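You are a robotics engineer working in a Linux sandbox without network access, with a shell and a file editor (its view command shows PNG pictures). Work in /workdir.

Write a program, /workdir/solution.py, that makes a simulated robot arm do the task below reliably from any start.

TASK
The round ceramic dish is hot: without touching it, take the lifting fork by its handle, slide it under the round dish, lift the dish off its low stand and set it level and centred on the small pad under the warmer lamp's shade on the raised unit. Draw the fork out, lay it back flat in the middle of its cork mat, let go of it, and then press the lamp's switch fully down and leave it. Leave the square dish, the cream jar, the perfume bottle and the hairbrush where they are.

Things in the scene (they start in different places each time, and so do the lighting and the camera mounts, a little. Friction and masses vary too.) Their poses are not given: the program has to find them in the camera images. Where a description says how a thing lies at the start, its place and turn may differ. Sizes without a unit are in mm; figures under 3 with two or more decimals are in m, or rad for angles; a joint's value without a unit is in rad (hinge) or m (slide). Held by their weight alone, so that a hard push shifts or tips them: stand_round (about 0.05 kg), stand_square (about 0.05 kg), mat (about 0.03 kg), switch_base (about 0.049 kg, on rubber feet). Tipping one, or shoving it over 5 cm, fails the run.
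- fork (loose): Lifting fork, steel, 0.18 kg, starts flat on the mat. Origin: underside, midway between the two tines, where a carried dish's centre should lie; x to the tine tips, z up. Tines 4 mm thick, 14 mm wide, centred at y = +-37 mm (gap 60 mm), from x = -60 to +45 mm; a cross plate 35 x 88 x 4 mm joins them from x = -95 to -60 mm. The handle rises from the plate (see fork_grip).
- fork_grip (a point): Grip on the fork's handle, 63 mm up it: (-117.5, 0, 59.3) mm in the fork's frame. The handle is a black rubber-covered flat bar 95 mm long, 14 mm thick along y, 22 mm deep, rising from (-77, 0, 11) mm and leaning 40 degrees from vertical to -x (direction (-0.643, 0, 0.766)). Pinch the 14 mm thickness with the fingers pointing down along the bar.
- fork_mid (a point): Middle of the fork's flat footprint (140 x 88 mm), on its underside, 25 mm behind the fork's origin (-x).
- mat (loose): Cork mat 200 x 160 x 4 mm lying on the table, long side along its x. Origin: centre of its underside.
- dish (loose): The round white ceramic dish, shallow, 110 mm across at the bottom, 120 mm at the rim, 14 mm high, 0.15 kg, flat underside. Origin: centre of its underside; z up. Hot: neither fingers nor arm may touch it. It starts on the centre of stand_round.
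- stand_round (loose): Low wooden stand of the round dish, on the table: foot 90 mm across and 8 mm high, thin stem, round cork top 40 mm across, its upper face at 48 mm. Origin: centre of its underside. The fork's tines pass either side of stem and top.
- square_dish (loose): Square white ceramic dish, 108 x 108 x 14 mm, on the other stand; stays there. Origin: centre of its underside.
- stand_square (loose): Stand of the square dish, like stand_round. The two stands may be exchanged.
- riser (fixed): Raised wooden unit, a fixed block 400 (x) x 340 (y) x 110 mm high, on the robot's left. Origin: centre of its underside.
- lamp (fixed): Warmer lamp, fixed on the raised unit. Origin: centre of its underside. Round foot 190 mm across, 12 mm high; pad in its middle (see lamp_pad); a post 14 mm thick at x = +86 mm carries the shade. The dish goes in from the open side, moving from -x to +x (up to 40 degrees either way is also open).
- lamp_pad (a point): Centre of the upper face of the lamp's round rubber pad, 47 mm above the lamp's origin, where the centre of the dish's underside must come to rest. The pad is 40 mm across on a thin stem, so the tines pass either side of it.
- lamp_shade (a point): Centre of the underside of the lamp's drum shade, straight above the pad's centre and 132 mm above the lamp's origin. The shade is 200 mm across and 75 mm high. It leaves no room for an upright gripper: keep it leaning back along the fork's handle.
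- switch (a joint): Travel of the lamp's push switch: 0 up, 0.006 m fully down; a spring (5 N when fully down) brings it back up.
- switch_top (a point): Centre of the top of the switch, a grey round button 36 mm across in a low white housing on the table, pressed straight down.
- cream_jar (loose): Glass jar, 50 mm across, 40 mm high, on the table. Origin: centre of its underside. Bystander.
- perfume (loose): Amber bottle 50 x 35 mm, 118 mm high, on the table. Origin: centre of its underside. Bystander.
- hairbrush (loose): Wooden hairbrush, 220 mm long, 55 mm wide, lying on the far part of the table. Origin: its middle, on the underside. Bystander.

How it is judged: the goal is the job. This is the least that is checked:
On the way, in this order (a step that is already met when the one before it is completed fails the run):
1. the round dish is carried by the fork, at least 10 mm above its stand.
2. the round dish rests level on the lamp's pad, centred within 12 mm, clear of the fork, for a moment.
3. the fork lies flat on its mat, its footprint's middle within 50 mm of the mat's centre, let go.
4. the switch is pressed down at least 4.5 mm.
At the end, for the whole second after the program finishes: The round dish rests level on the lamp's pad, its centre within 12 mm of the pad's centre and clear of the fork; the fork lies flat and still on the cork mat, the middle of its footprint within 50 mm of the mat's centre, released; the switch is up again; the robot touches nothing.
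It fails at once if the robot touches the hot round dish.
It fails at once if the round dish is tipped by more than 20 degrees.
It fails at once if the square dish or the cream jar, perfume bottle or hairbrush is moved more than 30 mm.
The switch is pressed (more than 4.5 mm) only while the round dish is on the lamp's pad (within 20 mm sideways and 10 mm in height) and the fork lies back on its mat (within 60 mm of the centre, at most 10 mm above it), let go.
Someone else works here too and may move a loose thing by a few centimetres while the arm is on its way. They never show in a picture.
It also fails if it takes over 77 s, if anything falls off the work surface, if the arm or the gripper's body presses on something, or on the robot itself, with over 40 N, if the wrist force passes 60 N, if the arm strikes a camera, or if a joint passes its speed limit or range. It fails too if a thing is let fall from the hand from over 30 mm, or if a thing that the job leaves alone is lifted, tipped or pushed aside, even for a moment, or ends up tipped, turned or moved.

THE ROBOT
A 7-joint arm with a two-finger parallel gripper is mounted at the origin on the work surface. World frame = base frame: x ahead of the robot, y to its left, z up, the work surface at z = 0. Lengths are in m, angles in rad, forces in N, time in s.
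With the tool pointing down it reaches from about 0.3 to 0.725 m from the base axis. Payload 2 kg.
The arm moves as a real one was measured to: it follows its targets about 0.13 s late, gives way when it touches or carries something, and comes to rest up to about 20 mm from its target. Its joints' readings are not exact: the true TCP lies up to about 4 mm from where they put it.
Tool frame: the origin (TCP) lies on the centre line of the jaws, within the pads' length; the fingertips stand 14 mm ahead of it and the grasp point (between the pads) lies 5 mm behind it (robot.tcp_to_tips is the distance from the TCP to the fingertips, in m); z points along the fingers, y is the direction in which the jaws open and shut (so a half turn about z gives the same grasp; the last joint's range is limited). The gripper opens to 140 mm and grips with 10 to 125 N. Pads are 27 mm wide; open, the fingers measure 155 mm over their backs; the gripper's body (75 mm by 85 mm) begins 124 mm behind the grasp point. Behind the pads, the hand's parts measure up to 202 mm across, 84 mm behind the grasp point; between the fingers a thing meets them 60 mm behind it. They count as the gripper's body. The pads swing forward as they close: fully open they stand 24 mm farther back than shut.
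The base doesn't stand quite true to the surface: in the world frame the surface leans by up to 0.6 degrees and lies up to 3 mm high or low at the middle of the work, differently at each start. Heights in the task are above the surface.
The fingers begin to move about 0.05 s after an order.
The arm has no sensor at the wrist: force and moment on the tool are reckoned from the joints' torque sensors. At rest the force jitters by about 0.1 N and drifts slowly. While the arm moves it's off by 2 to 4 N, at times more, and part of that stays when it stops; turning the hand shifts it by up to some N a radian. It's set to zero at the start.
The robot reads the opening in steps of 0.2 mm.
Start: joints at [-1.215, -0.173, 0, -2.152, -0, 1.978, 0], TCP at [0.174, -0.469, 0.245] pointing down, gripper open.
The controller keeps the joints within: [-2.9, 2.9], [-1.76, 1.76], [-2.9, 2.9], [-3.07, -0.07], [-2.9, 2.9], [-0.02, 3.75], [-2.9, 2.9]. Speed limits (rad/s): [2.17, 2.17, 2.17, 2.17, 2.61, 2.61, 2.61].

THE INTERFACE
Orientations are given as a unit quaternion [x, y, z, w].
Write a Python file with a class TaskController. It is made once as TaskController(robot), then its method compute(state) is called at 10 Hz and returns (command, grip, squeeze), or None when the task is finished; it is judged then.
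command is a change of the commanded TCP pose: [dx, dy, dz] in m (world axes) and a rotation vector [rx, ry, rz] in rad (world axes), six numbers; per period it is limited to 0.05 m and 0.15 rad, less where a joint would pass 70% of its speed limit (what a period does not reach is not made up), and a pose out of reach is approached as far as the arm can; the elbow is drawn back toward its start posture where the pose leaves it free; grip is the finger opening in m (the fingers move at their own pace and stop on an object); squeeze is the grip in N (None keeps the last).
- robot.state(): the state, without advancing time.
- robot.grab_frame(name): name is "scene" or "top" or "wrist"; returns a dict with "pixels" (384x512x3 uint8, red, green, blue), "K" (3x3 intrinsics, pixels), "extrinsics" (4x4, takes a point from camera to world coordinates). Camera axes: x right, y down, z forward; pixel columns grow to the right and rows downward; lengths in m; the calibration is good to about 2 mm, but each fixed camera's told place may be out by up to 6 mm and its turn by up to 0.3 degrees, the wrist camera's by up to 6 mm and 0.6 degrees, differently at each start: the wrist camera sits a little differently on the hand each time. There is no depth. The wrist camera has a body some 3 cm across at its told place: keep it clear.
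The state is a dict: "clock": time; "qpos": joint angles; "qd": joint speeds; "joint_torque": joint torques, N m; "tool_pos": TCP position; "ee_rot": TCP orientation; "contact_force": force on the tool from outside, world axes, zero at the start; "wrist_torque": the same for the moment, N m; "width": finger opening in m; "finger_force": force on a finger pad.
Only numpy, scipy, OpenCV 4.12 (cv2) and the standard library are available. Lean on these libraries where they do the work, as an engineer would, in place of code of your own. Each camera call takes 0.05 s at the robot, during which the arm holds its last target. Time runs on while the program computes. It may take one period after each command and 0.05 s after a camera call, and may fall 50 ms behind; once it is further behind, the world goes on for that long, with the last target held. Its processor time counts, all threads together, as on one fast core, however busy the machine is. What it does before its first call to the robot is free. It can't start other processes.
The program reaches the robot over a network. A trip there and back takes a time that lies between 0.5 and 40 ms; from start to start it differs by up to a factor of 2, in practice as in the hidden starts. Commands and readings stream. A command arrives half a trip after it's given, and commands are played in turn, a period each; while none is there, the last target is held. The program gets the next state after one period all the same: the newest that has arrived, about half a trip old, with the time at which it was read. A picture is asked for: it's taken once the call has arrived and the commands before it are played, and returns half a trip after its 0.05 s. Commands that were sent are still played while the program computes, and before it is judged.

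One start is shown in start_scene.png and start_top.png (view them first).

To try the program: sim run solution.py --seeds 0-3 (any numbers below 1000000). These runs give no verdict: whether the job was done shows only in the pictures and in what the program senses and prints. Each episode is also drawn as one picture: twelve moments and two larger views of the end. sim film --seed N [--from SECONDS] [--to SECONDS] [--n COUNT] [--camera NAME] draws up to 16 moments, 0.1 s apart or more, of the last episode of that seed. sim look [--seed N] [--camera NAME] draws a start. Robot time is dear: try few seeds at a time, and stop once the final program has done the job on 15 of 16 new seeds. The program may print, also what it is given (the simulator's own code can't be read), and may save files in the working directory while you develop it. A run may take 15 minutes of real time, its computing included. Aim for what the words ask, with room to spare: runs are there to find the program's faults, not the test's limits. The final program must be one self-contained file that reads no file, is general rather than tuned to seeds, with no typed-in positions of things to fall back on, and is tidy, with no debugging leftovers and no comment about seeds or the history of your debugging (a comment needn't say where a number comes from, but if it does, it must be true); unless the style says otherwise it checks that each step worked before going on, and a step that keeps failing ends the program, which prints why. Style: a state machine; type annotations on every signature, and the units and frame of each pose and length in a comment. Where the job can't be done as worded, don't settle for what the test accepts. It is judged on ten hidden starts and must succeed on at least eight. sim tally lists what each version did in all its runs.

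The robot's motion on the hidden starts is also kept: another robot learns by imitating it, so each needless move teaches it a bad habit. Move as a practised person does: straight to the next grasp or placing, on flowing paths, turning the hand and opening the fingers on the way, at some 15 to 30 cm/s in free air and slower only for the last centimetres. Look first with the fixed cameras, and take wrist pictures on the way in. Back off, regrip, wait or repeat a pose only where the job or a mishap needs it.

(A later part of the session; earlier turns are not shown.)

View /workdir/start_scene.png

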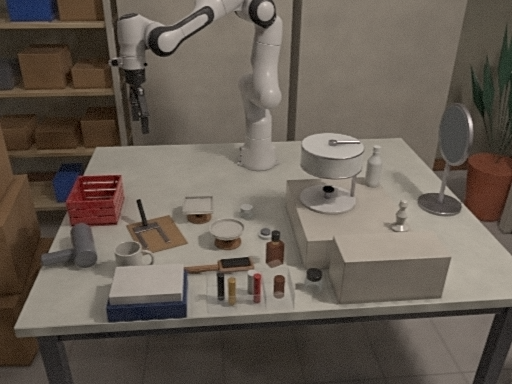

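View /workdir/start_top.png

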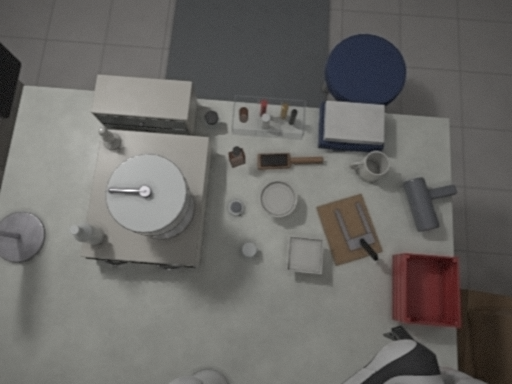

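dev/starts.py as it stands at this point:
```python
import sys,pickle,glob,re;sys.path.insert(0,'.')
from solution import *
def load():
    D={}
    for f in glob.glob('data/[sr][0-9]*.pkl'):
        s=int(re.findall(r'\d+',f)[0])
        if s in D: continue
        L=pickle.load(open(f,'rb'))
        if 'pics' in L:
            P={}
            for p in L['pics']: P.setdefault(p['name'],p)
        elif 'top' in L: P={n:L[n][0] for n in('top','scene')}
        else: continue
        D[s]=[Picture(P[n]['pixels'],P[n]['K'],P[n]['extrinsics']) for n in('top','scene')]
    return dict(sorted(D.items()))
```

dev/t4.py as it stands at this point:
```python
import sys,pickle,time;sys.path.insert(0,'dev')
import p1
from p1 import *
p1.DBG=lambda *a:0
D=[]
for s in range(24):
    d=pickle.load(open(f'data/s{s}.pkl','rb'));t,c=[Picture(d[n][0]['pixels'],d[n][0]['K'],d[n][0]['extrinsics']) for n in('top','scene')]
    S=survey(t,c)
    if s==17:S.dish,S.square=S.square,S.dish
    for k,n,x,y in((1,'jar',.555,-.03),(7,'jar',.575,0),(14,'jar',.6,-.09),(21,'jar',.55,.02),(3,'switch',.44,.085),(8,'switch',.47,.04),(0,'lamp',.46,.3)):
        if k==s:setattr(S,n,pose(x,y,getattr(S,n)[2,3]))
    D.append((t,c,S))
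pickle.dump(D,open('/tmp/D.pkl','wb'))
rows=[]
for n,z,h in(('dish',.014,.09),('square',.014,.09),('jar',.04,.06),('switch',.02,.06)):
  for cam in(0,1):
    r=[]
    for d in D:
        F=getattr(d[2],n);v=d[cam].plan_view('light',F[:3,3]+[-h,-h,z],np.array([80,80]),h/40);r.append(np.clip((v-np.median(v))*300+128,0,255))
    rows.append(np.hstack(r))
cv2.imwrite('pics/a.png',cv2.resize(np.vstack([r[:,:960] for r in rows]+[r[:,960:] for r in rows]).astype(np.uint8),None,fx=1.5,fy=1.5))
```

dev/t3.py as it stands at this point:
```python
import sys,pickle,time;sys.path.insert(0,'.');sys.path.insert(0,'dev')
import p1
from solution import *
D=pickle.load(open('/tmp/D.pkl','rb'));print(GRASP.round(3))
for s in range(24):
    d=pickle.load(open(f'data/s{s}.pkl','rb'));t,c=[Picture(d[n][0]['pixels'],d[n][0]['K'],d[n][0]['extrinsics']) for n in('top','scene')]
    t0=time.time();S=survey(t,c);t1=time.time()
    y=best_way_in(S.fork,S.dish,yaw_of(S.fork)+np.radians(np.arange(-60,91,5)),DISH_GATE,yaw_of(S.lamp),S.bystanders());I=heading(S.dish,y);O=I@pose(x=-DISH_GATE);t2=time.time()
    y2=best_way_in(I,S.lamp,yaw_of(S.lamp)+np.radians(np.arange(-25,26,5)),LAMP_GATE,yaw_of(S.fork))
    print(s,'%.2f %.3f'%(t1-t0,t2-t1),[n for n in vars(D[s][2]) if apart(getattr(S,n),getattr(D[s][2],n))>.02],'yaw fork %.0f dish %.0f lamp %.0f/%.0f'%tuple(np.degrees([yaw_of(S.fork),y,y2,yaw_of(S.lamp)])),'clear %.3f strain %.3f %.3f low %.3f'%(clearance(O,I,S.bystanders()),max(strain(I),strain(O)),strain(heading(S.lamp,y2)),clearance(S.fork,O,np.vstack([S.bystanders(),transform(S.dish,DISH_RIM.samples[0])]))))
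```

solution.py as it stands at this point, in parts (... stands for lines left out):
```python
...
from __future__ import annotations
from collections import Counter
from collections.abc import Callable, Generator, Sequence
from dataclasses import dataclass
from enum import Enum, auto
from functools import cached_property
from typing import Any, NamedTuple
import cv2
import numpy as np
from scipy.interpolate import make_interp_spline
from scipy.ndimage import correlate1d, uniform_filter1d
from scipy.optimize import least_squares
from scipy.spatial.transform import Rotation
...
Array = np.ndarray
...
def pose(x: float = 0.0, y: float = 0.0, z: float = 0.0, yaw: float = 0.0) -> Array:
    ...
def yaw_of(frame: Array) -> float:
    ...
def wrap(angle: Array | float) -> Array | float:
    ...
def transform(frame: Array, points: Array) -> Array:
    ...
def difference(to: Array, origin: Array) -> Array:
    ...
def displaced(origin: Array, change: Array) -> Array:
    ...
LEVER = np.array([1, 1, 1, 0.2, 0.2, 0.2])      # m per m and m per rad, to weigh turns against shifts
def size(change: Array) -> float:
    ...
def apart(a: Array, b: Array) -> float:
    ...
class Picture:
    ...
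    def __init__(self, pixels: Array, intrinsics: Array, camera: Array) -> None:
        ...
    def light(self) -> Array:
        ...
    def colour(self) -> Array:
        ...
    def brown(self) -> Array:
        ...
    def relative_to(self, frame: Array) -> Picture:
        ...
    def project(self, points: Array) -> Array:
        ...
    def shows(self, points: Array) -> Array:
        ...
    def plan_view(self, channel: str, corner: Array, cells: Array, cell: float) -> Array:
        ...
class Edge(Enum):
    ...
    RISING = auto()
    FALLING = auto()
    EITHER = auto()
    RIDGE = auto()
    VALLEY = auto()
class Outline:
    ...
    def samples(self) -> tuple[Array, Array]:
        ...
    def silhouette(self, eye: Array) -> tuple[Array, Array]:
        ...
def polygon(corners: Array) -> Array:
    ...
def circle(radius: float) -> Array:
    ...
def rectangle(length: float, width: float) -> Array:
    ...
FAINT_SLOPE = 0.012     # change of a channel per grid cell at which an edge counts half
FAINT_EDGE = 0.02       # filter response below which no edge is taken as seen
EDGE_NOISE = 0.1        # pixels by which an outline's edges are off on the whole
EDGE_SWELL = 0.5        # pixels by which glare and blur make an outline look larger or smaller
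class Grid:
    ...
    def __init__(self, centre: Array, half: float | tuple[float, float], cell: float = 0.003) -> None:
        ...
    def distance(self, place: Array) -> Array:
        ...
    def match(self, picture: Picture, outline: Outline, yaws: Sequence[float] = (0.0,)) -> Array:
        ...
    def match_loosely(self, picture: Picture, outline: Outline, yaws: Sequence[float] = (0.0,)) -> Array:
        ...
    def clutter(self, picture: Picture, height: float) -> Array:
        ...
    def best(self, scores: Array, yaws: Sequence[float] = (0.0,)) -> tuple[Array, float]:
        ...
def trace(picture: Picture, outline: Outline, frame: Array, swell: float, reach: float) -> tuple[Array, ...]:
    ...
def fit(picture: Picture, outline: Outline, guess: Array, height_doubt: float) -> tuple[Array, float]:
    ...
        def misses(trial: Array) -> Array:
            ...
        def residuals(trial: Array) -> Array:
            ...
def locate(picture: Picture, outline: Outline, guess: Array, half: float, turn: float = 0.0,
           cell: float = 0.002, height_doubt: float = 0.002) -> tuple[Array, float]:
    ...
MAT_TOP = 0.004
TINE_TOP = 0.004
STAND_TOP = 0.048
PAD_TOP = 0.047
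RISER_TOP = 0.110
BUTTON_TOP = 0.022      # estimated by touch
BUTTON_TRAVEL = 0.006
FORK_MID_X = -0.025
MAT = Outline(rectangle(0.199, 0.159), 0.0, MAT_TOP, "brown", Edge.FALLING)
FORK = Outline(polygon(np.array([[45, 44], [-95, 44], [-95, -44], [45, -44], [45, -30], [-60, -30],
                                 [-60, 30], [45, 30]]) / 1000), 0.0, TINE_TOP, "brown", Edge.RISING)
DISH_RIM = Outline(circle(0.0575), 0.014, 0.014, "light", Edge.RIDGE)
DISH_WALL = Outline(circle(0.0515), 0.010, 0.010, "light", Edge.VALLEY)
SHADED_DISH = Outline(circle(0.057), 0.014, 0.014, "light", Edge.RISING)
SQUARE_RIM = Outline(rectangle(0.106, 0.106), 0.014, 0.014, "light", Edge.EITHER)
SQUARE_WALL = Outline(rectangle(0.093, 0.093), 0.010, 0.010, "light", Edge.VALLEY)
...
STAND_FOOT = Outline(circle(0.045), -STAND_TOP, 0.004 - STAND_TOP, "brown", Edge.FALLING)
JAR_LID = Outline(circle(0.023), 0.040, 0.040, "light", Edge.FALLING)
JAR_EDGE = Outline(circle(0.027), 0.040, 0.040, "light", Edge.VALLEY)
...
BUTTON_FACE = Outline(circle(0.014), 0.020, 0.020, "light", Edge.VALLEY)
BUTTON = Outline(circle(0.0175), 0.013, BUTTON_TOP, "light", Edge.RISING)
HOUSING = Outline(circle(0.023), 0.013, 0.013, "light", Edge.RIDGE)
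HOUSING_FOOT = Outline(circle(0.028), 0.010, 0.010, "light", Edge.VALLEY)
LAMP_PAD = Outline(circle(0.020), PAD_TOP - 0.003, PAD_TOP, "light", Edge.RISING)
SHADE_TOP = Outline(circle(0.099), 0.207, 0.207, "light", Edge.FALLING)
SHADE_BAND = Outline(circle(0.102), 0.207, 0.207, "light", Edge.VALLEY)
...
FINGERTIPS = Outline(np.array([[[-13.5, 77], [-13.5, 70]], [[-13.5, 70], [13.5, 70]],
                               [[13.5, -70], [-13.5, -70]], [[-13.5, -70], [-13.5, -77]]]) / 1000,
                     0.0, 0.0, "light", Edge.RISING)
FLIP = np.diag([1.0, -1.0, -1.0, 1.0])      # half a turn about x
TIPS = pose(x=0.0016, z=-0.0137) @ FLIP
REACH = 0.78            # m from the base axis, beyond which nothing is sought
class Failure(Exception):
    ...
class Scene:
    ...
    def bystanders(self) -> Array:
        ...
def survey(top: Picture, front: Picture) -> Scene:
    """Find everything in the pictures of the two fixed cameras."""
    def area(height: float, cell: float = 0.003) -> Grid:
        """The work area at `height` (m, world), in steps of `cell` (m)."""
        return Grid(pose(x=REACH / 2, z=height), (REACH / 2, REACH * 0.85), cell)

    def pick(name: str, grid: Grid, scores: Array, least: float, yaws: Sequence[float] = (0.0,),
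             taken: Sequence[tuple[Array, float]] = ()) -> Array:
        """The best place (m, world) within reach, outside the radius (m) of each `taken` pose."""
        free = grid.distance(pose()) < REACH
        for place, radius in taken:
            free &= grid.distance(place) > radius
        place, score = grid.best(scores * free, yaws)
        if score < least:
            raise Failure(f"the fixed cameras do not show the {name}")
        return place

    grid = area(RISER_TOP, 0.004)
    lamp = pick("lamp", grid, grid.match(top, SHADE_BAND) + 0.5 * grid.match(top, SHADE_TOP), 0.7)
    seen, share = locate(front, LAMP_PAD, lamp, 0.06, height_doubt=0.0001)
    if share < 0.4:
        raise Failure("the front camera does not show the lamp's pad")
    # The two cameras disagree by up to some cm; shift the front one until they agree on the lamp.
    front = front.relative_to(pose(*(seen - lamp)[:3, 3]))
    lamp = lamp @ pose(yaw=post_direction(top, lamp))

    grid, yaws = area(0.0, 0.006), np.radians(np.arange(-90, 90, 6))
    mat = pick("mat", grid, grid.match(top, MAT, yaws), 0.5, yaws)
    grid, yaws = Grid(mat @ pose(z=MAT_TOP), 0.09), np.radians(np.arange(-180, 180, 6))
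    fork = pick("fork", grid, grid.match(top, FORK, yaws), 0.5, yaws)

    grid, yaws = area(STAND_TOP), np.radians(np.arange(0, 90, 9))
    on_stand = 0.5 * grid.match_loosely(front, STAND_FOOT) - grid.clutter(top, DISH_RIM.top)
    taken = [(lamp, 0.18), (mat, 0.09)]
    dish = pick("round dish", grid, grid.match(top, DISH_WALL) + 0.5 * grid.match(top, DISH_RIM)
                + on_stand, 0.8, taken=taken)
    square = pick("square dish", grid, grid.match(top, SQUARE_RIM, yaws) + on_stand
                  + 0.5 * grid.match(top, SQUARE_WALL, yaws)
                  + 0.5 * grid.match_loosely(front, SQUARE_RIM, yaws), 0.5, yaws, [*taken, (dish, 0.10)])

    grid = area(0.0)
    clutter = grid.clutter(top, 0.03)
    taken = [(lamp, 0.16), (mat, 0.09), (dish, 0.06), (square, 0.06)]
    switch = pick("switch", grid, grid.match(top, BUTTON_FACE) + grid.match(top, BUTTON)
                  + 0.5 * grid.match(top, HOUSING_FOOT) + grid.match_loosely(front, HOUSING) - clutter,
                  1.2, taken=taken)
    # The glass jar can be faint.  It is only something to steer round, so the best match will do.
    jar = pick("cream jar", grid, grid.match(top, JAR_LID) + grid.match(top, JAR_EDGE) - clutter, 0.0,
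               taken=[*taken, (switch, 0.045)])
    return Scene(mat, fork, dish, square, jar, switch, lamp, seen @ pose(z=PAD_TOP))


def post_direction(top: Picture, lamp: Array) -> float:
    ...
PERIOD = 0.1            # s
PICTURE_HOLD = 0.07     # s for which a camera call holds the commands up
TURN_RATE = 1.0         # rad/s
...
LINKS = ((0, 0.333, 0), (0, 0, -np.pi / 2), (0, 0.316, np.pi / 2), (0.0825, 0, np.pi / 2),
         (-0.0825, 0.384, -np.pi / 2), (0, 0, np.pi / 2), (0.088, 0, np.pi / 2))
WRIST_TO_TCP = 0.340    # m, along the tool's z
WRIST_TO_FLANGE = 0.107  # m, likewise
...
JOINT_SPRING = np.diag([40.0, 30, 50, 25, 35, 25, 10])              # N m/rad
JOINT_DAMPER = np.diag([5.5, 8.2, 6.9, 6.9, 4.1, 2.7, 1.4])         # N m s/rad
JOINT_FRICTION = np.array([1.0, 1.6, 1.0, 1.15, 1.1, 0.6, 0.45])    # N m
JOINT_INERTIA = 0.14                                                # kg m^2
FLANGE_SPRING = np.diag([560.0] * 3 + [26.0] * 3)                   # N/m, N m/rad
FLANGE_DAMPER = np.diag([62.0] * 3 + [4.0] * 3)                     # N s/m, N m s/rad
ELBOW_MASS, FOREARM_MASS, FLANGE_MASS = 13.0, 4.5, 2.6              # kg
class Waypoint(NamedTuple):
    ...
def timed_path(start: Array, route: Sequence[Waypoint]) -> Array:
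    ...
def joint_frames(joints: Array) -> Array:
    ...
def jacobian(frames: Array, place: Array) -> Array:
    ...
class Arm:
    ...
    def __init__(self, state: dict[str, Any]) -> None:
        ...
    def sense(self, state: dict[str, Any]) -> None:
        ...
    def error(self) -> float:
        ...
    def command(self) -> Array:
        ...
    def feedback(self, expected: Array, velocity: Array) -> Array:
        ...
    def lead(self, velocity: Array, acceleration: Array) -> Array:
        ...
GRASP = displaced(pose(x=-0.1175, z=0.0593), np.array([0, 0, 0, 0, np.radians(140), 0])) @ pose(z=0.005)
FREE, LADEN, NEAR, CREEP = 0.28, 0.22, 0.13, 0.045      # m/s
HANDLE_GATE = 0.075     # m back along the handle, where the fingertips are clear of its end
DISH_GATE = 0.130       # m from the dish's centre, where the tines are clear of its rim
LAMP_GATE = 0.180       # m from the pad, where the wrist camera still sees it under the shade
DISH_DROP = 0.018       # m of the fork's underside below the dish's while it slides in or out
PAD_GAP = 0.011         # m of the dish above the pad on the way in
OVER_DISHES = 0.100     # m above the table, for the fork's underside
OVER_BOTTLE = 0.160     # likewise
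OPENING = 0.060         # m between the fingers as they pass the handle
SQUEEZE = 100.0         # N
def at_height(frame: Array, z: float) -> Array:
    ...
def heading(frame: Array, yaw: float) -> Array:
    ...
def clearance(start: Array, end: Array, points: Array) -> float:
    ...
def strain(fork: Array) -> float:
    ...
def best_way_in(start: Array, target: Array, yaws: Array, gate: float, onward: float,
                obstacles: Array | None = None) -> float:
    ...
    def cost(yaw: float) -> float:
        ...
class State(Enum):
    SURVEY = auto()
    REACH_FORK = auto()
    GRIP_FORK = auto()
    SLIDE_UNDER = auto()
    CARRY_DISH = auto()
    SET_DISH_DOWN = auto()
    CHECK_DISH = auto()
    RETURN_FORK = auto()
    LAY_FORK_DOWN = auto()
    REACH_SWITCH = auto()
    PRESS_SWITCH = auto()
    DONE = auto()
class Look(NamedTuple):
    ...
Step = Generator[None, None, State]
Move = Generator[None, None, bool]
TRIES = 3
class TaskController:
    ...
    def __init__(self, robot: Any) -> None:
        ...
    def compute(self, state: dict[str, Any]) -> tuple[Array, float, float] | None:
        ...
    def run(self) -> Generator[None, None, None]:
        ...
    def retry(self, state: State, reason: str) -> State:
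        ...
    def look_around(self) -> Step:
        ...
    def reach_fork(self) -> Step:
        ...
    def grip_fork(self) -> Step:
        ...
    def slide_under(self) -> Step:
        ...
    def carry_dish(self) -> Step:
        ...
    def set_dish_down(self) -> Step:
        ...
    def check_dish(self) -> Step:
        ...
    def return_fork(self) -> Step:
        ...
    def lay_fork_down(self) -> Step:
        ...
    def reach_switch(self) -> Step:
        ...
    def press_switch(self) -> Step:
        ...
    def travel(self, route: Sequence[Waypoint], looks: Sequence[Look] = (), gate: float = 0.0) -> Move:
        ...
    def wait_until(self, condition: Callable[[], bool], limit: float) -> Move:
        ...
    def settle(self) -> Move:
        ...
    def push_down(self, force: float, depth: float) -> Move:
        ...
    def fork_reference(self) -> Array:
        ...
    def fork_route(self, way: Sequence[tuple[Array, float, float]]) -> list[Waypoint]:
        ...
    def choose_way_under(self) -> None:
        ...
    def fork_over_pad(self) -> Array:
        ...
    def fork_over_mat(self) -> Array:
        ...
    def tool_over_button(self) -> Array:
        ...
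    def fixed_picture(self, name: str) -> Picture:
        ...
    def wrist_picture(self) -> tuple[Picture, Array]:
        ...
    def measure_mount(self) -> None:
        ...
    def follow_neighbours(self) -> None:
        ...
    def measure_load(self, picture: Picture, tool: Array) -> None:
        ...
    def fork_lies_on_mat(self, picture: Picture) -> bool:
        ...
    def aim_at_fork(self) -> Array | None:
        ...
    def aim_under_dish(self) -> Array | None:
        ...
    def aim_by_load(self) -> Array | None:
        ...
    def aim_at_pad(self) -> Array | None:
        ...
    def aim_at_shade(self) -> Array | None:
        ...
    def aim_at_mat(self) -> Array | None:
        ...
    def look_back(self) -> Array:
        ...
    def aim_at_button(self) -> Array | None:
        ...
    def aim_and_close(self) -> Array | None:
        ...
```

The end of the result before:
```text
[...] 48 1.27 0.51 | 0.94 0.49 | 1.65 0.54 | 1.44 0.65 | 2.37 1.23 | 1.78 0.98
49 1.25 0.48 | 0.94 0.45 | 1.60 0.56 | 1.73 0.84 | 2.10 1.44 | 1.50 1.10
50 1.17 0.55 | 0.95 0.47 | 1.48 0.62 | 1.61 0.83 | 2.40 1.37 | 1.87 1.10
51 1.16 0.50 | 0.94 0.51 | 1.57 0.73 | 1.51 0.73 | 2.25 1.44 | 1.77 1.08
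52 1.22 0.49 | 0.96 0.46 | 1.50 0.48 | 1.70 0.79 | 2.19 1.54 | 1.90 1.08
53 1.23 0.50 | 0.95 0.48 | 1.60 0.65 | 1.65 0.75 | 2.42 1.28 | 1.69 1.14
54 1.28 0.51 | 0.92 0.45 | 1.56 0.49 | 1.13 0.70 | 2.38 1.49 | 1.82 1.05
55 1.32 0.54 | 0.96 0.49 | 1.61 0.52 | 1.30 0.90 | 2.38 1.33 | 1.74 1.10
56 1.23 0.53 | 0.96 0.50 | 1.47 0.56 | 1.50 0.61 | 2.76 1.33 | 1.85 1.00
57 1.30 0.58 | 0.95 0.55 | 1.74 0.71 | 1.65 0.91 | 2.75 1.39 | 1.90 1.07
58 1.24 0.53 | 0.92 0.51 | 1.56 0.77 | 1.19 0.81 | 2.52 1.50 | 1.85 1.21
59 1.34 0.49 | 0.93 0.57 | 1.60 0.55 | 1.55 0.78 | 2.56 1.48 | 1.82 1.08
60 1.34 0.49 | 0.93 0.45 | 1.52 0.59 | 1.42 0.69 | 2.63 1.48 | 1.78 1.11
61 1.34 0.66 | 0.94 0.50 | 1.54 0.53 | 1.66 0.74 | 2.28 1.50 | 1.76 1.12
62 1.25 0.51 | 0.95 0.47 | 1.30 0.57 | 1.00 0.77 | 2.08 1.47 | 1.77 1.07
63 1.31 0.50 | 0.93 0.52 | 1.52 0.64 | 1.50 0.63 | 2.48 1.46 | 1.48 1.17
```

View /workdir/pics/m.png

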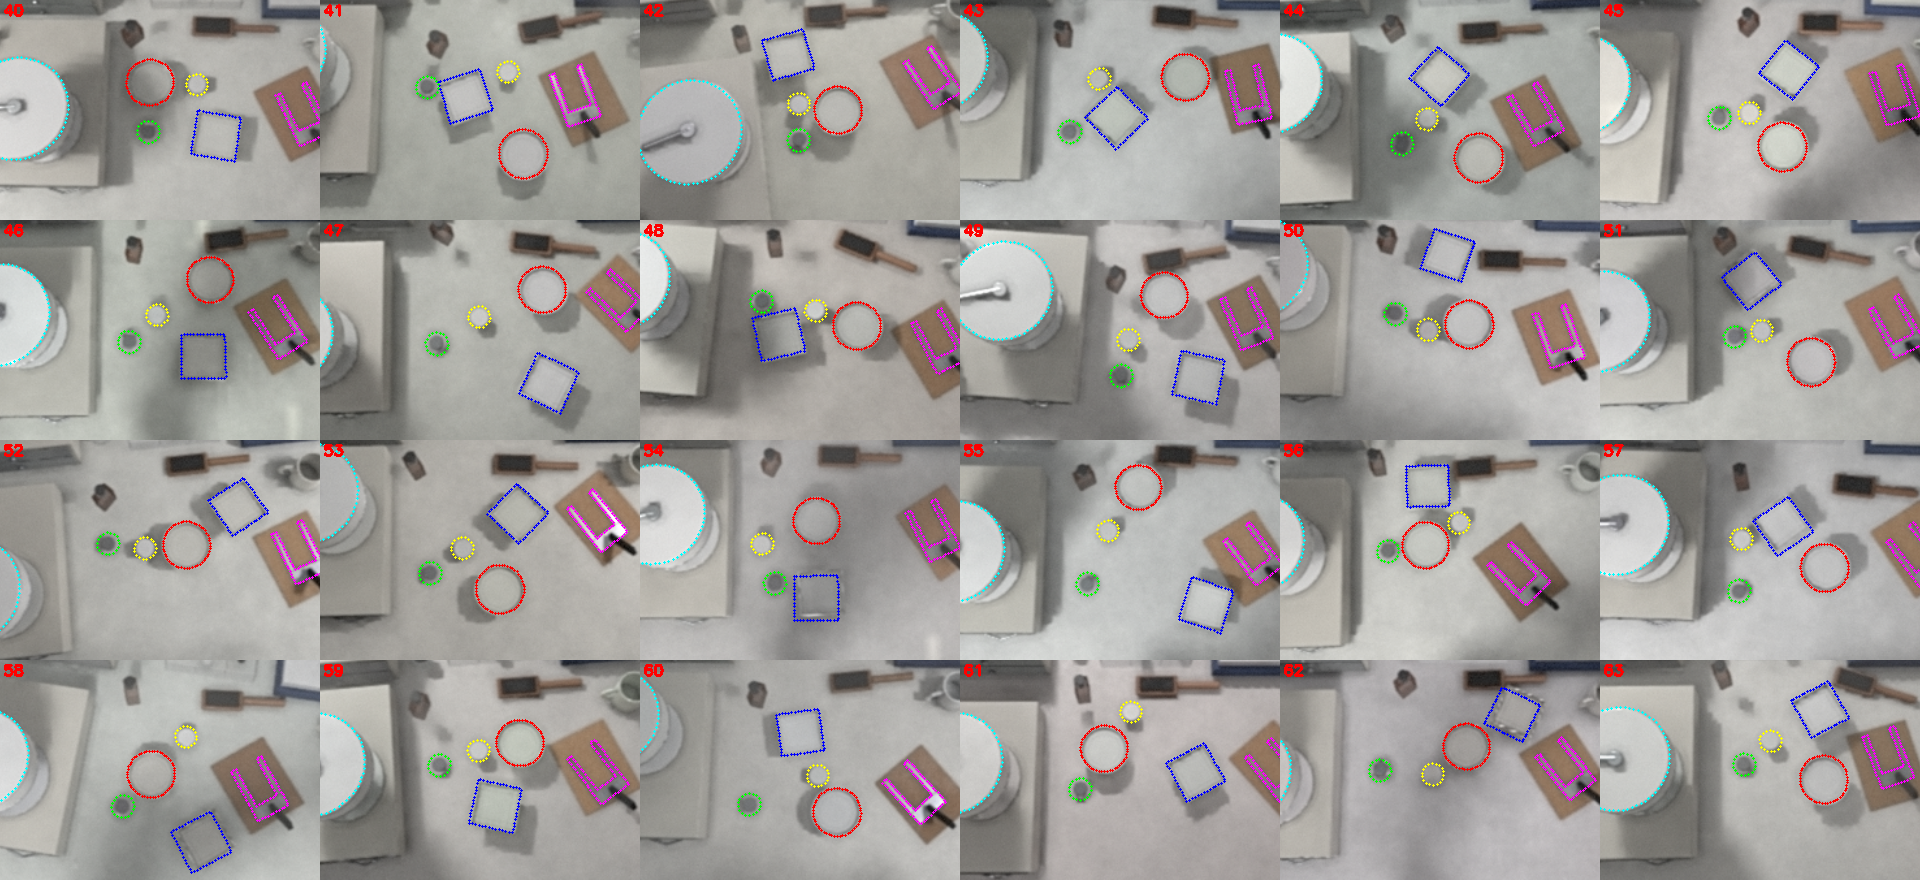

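```bash
cd /workdir && cat > /tmp/e.py <<'EOF'
s=open('solution.py').read()
def rep(a,b):
    global s
    assert s.count(a)==1,(s.count(a),a)
    s=s.replace(a,b)
rep('''    # The glass jar can be faint.  It is only something to steer round, so the best match will do.
    jar = pick("cream jar", grid, grid.match(top, JAR_LID) + grid.match(top, JAR_EDGE) - clutter, 0.0,
               taken=[*taken, (switch, 0.045)])
''','''    # The glass jar can be faint.  It only has to be steered round, so the best match near the dish will do.
    jar = pick("cream jar", grid, (grid.match(top, JAR_LID) + grid.match(top, JAR_EDGE) - clutter)
               * (grid.distance(dish) < 0.3), 0.0, taken=[*taken, (switch, 0.045)])
''')
open('solution.py','w').write(s)
EOF
python3 /tmp/e.py; awk 'length>110' solution.py; cat > dev/t3.py <<'EOF'
import sys;sys.path.insert(0,'dev')
from starts import *
for s,(t,c) in load().items():
    S=survey(t,c)
    y=best_way_in(S.fork,S.dish,yaw_of(S.fork)+np.radians(np.arange(-60,91,5)),DISH_GATE,yaw_of(S.lamp),S.bystanders());I=heading(S.dish,y);O=I@pose(x=-DISH_GATE)
    y2=best_way_in(I,S.lamp,yaw_of(S.lamp)+np.radians(np.arange(-25,26,5)),LAMP_GATE,yaw_of(S.fork))
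    print(s,'jar %.2f'%apart(S.jar,S.dish),'yaw fork %.0f dish %.0f lamp %.0f/%.0f'%tuple(np.degrees([yaw_of(S.fork),y,y2,yaw_of(S.lamp)])),'clear %.3f strain %.3f %.3f %.3f low %.3f'%(clearance(O,I,S.bystanders()),strain(S.fork),max(strain(I),strain(O)),strain(heading(S.lamp,y2)),clearance(S.fork,O,np.vstack([S.bystanders(),transform(S.dish,DISH_RIM.samples[0])]))),'sw-sq %.3f'%np.linalg.norm(transform(S.square,SQUARE_RIM.samples[0])[:,:2]-S.switch[:2,3],axis=1).min())
EOF
python3 dev/t3.py
```

```text
0 jar 0.16 yaw fork 30 dish 65 lamp 74/99 clear 0.083 strain 0.000 0.000 0.000 low 0.004 sw-sq 0.092
1 jar 0.14 yaw fork 42 dish 77 lamp 80/105 clear 0.049 strain 0.000 0.000 0.000 low 0.028 sw-sq 0.237
2 jar 0.13 yaw fork 36 dish 71 lamp 79/84 clear 0.036 strain 0.000 0.002 0.000 low 0.028 sw-sq 0.201
3 jar 0.13 yaw fork 36 dish 51 lamp 77/102 clear 0.056 strain 0.000 0.000 0.000 low 0.028 sw-sq 0.033
4 jar 0.10 yaw fork 24 dish 69 lamp 79/99 clear 0.024 strain 0.000 0.000 0.000 low 0.028 sw-sq 0.268
5 jar 0.16 yaw fork 30 dish 65 lamp 80/90 clear 0.069 strain 0.000 0.009 0.000 low 0.024 sw-sq 0.125
6 jar 0.18 yaw fork 30 dish 60 lamp 73/93 clear 0.059 strain 0.000 0.000 0.000 low 0.028 sw-sq 0.053
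7 jar 0.13 yaw fork 30 dish 45 lamp 84/84 clear 0.058 strain 0.000 0.000 0.000 low 0.028 sw-sq 0.047
8 jar 0.19 yaw fork 18 dish 63 lamp 73/93 clear 0.030 strain 0.000 0.008 0.000 low 0.028 sw-sq 0.198
9 jar 0.17 yaw fork 36 dish 91 lamp 86/111 clear 0.015 strain 0.000 0.093 0.000 low 0.015 sw-sq 0.246
10 jar 0.10 yaw fork 24 dish 64 lamp 77/102 clear 0.028 strain 0.000 0.011 0.000 low 0.028 sw-sq 0.158
11 jar 0.10 yaw fork 24 dish 74 lamp 78/78 clear 0.031 strain 0.000 0.002 0.000 low 0.022 sw-sq 0.073
12 jar 0.18 yaw fork 36 dish 66 lamp 80/105 clear 0.034 strain 0.000 0.013 0.000 low 0.000 sw-sq 0.191
13 jar 0.25 yaw fork 36 dish 66 lamp 77/102 clear 0.120 strain 0.000 0.000 0.000 low 0.000 sw-sq 0.092
14 jar 0.10 yaw fork 6 dish 41 lamp 86/111 clear 0.022 strain 0.000 0.000 0.000 low 0.000 sw-sq 0.236
15 jar 0.15 yaw fork 42 dish 67 lamp 80/105 clear 0.030 strain 0.000 0.024 0.000 low 0.028 sw-sq 0.136
16 jar 0.20 yaw fork 24 dish 59 lamp 89/114 clear 0.057 strain 0.000 0.005 0.000 low 0.017 sw-sq 0.039
17 jar 0.10 yaw fork 42 dish 82 lamp 95/90 clear 0.025 strain 0.000 0.047 0.000 low 0.025 sw-sq 0.100
18 jar 0.11 yaw fork 18 dish 58 lamp 73/93 clear 0.036 strain 0.000 0.000 0.000 low 0.028 sw-sq 0.176
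19 jar 0.14 yaw fork 30 dish 60 lamp 83/108 clear 0.049 strain 0.000 0.009 0.000 low 0.009 sw-sq 0.163
20 jar 0.10 yaw fork 24 dish 59 lamp 66/81 clear 0.030 strain 0.000 0.000 0.000 low 0.014 sw-sq 0.243
21 jar 0.27 yaw fork 24 dish 74 lamp 87/102 clear 0.032 strain 0.000 0.023 0.000 low 0.028 sw-sq 0.044
22 jar 0.12 yaw fork 30 dish 75 lamp 92/117 clear 0.044 strain 0.000 0.004 0.000 low 0.028 sw-sq 0.084
23 jar 0.16 yaw fork 18 dish 58 lamp 79/84 clear 0.075 strain 0.000 0.010 0.000 low 0.028 sw-sq 0.064
30 jar 0.13 yaw fork 12 dish 57 lamp 75/90 clear 0.046 strain 0.000 0.000 0.000 low 0.028 sw-sq 0.033
31 jar 0.15 yaw fork 48 dish 63 lamp 90/75 clear 0.048 strain 0.000 0.000 0.000 low 0.028 sw-sq 0.124
32 jar 0.11 yaw fork 36 dish 81 lamp 95/120 clear 0.029 strain 0.000 0.017 0.000 low 0.028 sw-sq 0.116
33 jar 0.12 yaw fork 30 dish 75 lamp 80/105 clear 0.042 strain 0.000 0.002 0.000 low 0.028 sw-sq 0.170
34 jar 0.13 yaw fork 24 dish 89 lamp 89/114 clear 0.053 strain 0.000 0.000 0.000 low 0.021 sw-sq 0.157
35 jar 0.19 yaw fork 12 dish 57 lamp 73/93 clear 0.102 strain 0.000 0.000 0.000 low 0.013 sw-sq 0.126
40 jar 0.12 yaw fork 24 dish -36 lamp 68/93 clear 0.005 strain 0.000 0.013 0.000 low 0.000 sw-sq 0.112
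41 jar 0.21 yaw fork 18 dish 78 lamp 77/102 clear 0.063 strain 0.000 0.000 0.000 low 0.011 sw-sq 0.033
42 jar 0.10 yaw fork 24 dish 69 lamp 89/114 clear 0.026 strain 0.000 0.000 0.000 low 0.028 sw-sq 0.154
43 jar 0.21 yaw fork 12 dish 57 lamp 80/105 clear 0.083 strain 0.000 0.000 0.000 low 0.019 sw-sq 0.052
44 jar 0.16 yaw fork 24 dish 79 lamp 64/84 clear 0.071 strain 0.000 0.000 0.000 low 0.015 sw-sq 0.129
45 jar 0.12 yaw fork 18 dish 68 lamp 80/105 clear 0.036 strain 0.000 0.000 0.000 low 0.028 sw-sq 0.143
46 jar 0.16 yaw fork 30 dish 55 lamp 76/96 clear 0.050 strain 0.000 0.000 0.000 low 0.028 sw-sq 0.130
47 jar 0.17 yaw fork 42 dish 57 lamp 77/87 clear 0.079 strain 0.004 0.000 0.000 low 0.028 sw-sq 0.235
48 jar 0.11 yaw fork 30 dish 65 lamp 77/102 clear 0.034 strain 0.000 0.003 0.000 low 0.028 sw-sq 0.046
49 jar 0.14 yaw fork 24 dish 64 lamp 92/117 clear 0.025 strain 0.000 0.011 0.000 low 0.025 sw-sq 0.130
50 jar 0.10 yaw fork 18 dish 73 lamp 66/81 clear 0.019 strain 0.000 0.011 0.000 low 0.028 sw-sq 0.124
51 jar 0.14 yaw fork 24 dish 74 lamp 80/105 clear 0.064 strain 0.000 0.000 0.000 low 0.028 sw-sq 0.069
52 jar 0.10 yaw fork 18 dish 58 lamp 75/90 clear 0.018 strain 0.000 0.000 0.000 low 0.013 sw-sq 0.271
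53 jar 0.14 yaw fork 36 dish 86 lamp 86/111 clear 0.046 strain 0.000 0.005 0.000 low 0.028 sw-sq 0.200
54 jar 0.15 yaw fork 24 dish 69 lamp 79/99 clear 0.056 strain 0.000 0.000 0.000 low 0.028 sw-sq 0.049
55 jar 0.13 yaw fork 36 dish 61 lamp 89/99 clear 0.060 strain 0.000 0.000 0.000 low 0.028 sw-sq 0.240
56 jar 0.10 yaw fork 42 dish 57 lamp 76/96 clear 0.020 strain 0.000 0.000 0.000 low 0.028 sw-sq 0.117
57 jar 0.22 yaw fork 36 dish 46 lamp 65/90 clear 0.036 strain 0.000 0.000 0.000 low 0.022 sw-sq 0.124
58 jar 0.13 yaw fork 36 dish 91 lamp 86/81 clear 0.025 strain 0.000 0.032 0.000 low 0.026 sw-sq 0.138
59 jar 0.10 yaw fork 30 dish 65 lamp 78/78 clear 0.018 strain 0.000 0.016 0.000 low 0.028 sw-sq 0.109
60 jar 0.10 yaw fork 42 dish 42 lamp 92/117 clear 0.027 strain 0.000 0.000 0.000 low 0.009 sw-sq 0.143
61 jar 0.12 yaw fork 36 dish 36 lamp 104/129 clear 0.040 strain 0.006 0.000 0.000 low 0.000 sw-sq 0.221
62 jar 0.11 yaw fork 36 dish 56 lamp 77/87 clear 0.030 strain 0.000 0.000 0.000 low 0.008 sw-sq 0.287
63 jar 0.16 yaw fork 18 dish 63 lamp 68/93 clear 0.044 strain 0.000 0.007 0.000 low 0.014 sw-sq 0.174
100 jar 0.15 yaw fork 30 dish 55 lamp 80/105 clear 0.066 strain 0.000 0.000 0.000 low 0.028 sw-sq 0.057
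101 jar 0.14 yaw fork 42 dish 57 lamp 86/111 clear 0.055 strain 0.016 0.000 0.000 low 0.010 sw-sq 0.034
102 jar 0.12 yaw fork 30 dish 50 lamp 86/111 clear 0.025 strain 0.000 0.000 0.000 low 0.024 sw-sq 0.039
103 jar 0.16 yaw fork 18 dish 63 lamp 68/78 clear 0.072 strain 0.000 0.008 0.000 low 0.028 sw-sq 0.118
```

```bash
cd /workdir && cat > dev/t4.py <<'EOF'
import sys;sys.path.insert(0,'dev')
from starts import *
D=load();Y=np.arange(-30,125,5);print('     ',' '.join('%3d'%y for y in Y))
for s in map(int,sys.argv[1:]):
    S=survey(*D[s]);print(s,{k:getattr(S,k)[:2,3].round(3) for k in('dish','square','jar','switch','lamp')})
    for n,o in(('square',SQUARE_RIM),('jar',JAR_EDGE),('switch',BUTTON)):
        P=transform(getattr(S,n),o.samples[0]);print(n[:5].ljust(5),' '.join('%3d'%min(99,1e3*clearance((I:=heading(S.dish,np.radians(y)))@pose(x=-DISH_GATE),I,P)) for y in Y))
    print('strn ',' '.join('%3d'%(1e3*max(strain(I:=heading(S.dish,np.radians(y))),strain(I@pose(x=-DISH_GATE)))) for y in Y))
EOF
python3 dev/t4.py 40 9 17 14 50 52 58 59; sim look --seed 40 --camera top
```

```text
      -30 -25 -20 -15 -10  -5   0   5  10  15  20  25  30  35  40  45  50  55  60  65  70  75  80  85  90  95 100 105 110 115 120
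40 {'dish': array([ 0.6  , -0.009]), 'square': array([ 0.471, -0.171]), 'jar': array([ 0.6  , -0.126]), 'switch': array([ 0.483, -0.006]), 'lamp': array([0.494, 0.236])}
squar  92  92  90  87  84  72  57  42  26   9   0   0   0   0   0   0   0   0   0   0   0   0   1  13  24  34  44  52  61  68  74
jar    31  35  38  42  44  45  46  45  44  42  38  35  30  24  18  11   4   0   0   0   0   0   0   0   0   0   0   0   0   0   0
switc   0   0   0   0   0   0   0   0   0   0   0   0   0   8  16  23  30  36  41  45  49  52  54  55  55  54  53  50  47  43  40
strn   61 100 137 171 199 217 222 212 190 160 124  87  47   7   0   0   0   0   0   0   0   0   7  40  73 104 133 162 188 213 236
9 {'dish': array([ 0.558, -0.078]), 'square': array([ 0.435, -0.213]), 'jar': array([0.573, 0.09 ]), 'switch': array([0.465, 0.099]), 'lamp': array([0.558, 0.332])}
squar  60  56  51  45  39  32  24  16   7   0   0   0   0   0   0   0   0   0   0   0   0   0   0   0  12  26  40  54  62  65  67
jar    82  87  92  95  97  97  97  95  91  88  84  82  80  79  78  79  80  81  84  87  91  94  96  96  96  94  90  87  84  81  80
switc  45  59  73  85  96  99  99  99  99  99  99  99  99  99  99  99  99  99  99  99  99  99  99  99  99  99  99  99  99  99  99
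strn  140 178 213 241 257 256 236 207 171 133  93  53  12   0   0   0   0   0   0   0   0   0  26  57  87 115 142 167 191 212 233
17 {'dish': array([ 0.579, -0.069]), 'square': array([ 0.426, -0.177]), 'jar': array([ 0.477, -0.087]), 'switch': array([ 0.429, -0.009]), 'lamp': array([0.482, 0.192])}
squar  70  63  50  37  23   8   0   0   0   0   0   0   0   0   0   0   0   0   0   0   3  13  22  30  38  45  51  57  62  66  69
jar     0   0   0   0   0   0   0   0   0   0   0   0   0   0   0   0   0   2   8  13  18  22  26  29  31  32  32  32  31  29  26
switc   0   0   0   0   0   0   0  11  23  35  46  56  65  73  80  87  92  95  98  99  99  98  96  93  89  86  84  82  81  81  81
strn  118 156 190 218 236 238 224 199 166 129  90  51  10   0   0   0   0   0   0   0   0   0  33  65  96 125 152 178 203 225 246
14 {'dish': array([0.558, 0.   ]), 'square': array([ 0.561, -0.201]), 'jar': array([ 0.603, -0.084]), 'switch': array([0.576, 0.108]), 'lamp': array([0.57 , 0.336])}
squar  67  69  72  75  79  81  83  84  84  82  80  77  73  68  55  39  23   6   0   0   0   0   0   0   0   0   0   0   0   0   0
jar     9   6   5   5   6   9  13  16  19  21  23  24  24  23  22  20  17  14  10   5   0   0   0   0   0   0   0   0   0   0   0
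switc  41  44  46  47  48  47  46  44  41  38  34  31  29  29  29  30  33  36  40  43  45  46  47  46  45  43  40  37  33  31  29
strn   80 120 159 196 229 255 264 255 229 196 159 120  80  39   0   0   0   0   0   0   0   0   0   3  34  65  94 121 147 172 195
50 {'dish': array([ 0.537, -0.132]), 'square': array([ 0.708, -0.078]), 'jar': array([ 0.525, -0.033]), 'switch': array([0.567, 0.051]), 'lamp': array([0.606, 0.288])}
squar  43  45  47  50  54  57  59  60  61  61  60  58  55  52  48  46  44  43  44  45  48  51  55  58  60  61  62  62  61  59  56
jar     8  13  17  21  24  26  28  28  28  27  26  23  20  17  13  11  10   9  11  13  16  20  23  25  27  27  27  26  25  22  19
switc  99  99  99  99  99  99  99  99  99  99  99  99  99  99  99  99  99  99  99  99  99  99  99  99  99  99  99  99  99  99  99
strn  191 226 254 269 263 240 208 171 132  92  52  11   0   0   0   0   0   0   0   0   0  23  54  83 111 137 162 185 207 226 245
52 {'dish': array([ 0.549, -0.123]), 'square': array([ 0.63 , -0.261]), 'jar': array([ 0.555, -0.021]), 'switch': array([0.582, 0.072]), 'lamp': array([0.47 , 0.312])}
squar  45  44  43  43  44  45  47  49  51  54  57  61  60  55  50  44  37  30  22  13   5   0   0   0   0   0   0   0   0   0   0
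jar    20  24  26  29  30  31  31  30  28  26  22  19  15  13  12  12  13  16  19  23  25  28  29  30  30  29  27  25  21  18  15
switc  99  99  99  99  99  99  99  99  99  99  99  99  99  99  99  99  99  99  99  99  99  99  99  99  99  99  99  99  99  99  99
strn  176 211 240 258 257 239 209 174 136  96  56  16   0   0   0   0   0   0   0   0   0  23  54  84 112 139 165 188 210 231 249
58 {'dish': array([ 0.531, -0.018]), 'square': array([ 0.39 , -0.162]), 'jar': array([ 0.642, -0.087]), 'switch': array([0.447, 0.042]), 'lamp': array([0.47 , 0.304])}
squar  81  74  66  57  48  37  26  14   2   0   0   0   0   0   0   0   0   0   0   0   0   0   0   9  23  36  49  61  72  82  91
jar    58  57  55  53  49  46  43  41  40  40  41  43  46  49  53  56  58  59  59  58  56  54  50  45  40  33  26  18   9   0   0
switc   0   0   0   0   0   0   0   5  12  18  23  28  32  35  38  40  41  41  41  40  37  35  31  28  25  23  22  23  25  27  31
strn  110 150 189 228 262 286 289 268 236 198 159 119  78  38   0   0   0   0   0   0   0   0   0   0  26  55  83 109 134 158 179
59 {'dish': array([ 0.591, -0.165]), 'square': array([ 0.444, -0.09 ]), 'jar': array([ 0.585, -0.063]), 'switch': array([0.564, 0.039]), 'lamp': array([0.534, 0.256])}
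squar   0   0   0   0   0   0   0   0   0   0   2  11  20  28  35  42  48  53  58  61  65  63  60  56  54  51  50  48  47  47  47
jar    14  18  22  26  28  30  31  31  30  29  26  24  20  16  14  12  12  13  15  18  21  25  27  29  30  30  29  28  25  23  19
switc  99  99  99  99  99  99  99  99  99  99  99  99  99  99  99  99  99  99  99  99  99  99  99  99  99  99  99  99  99  99  99
strn  158 185 203 209 200 179 151 117  79  40   0   0   0   0   0   0   0   0   0  15  49  82 113 143 172 199 224 248 269 289 308
picture: /workdir/pics/look_5.png
```

View /workdir/pics/look_5.png

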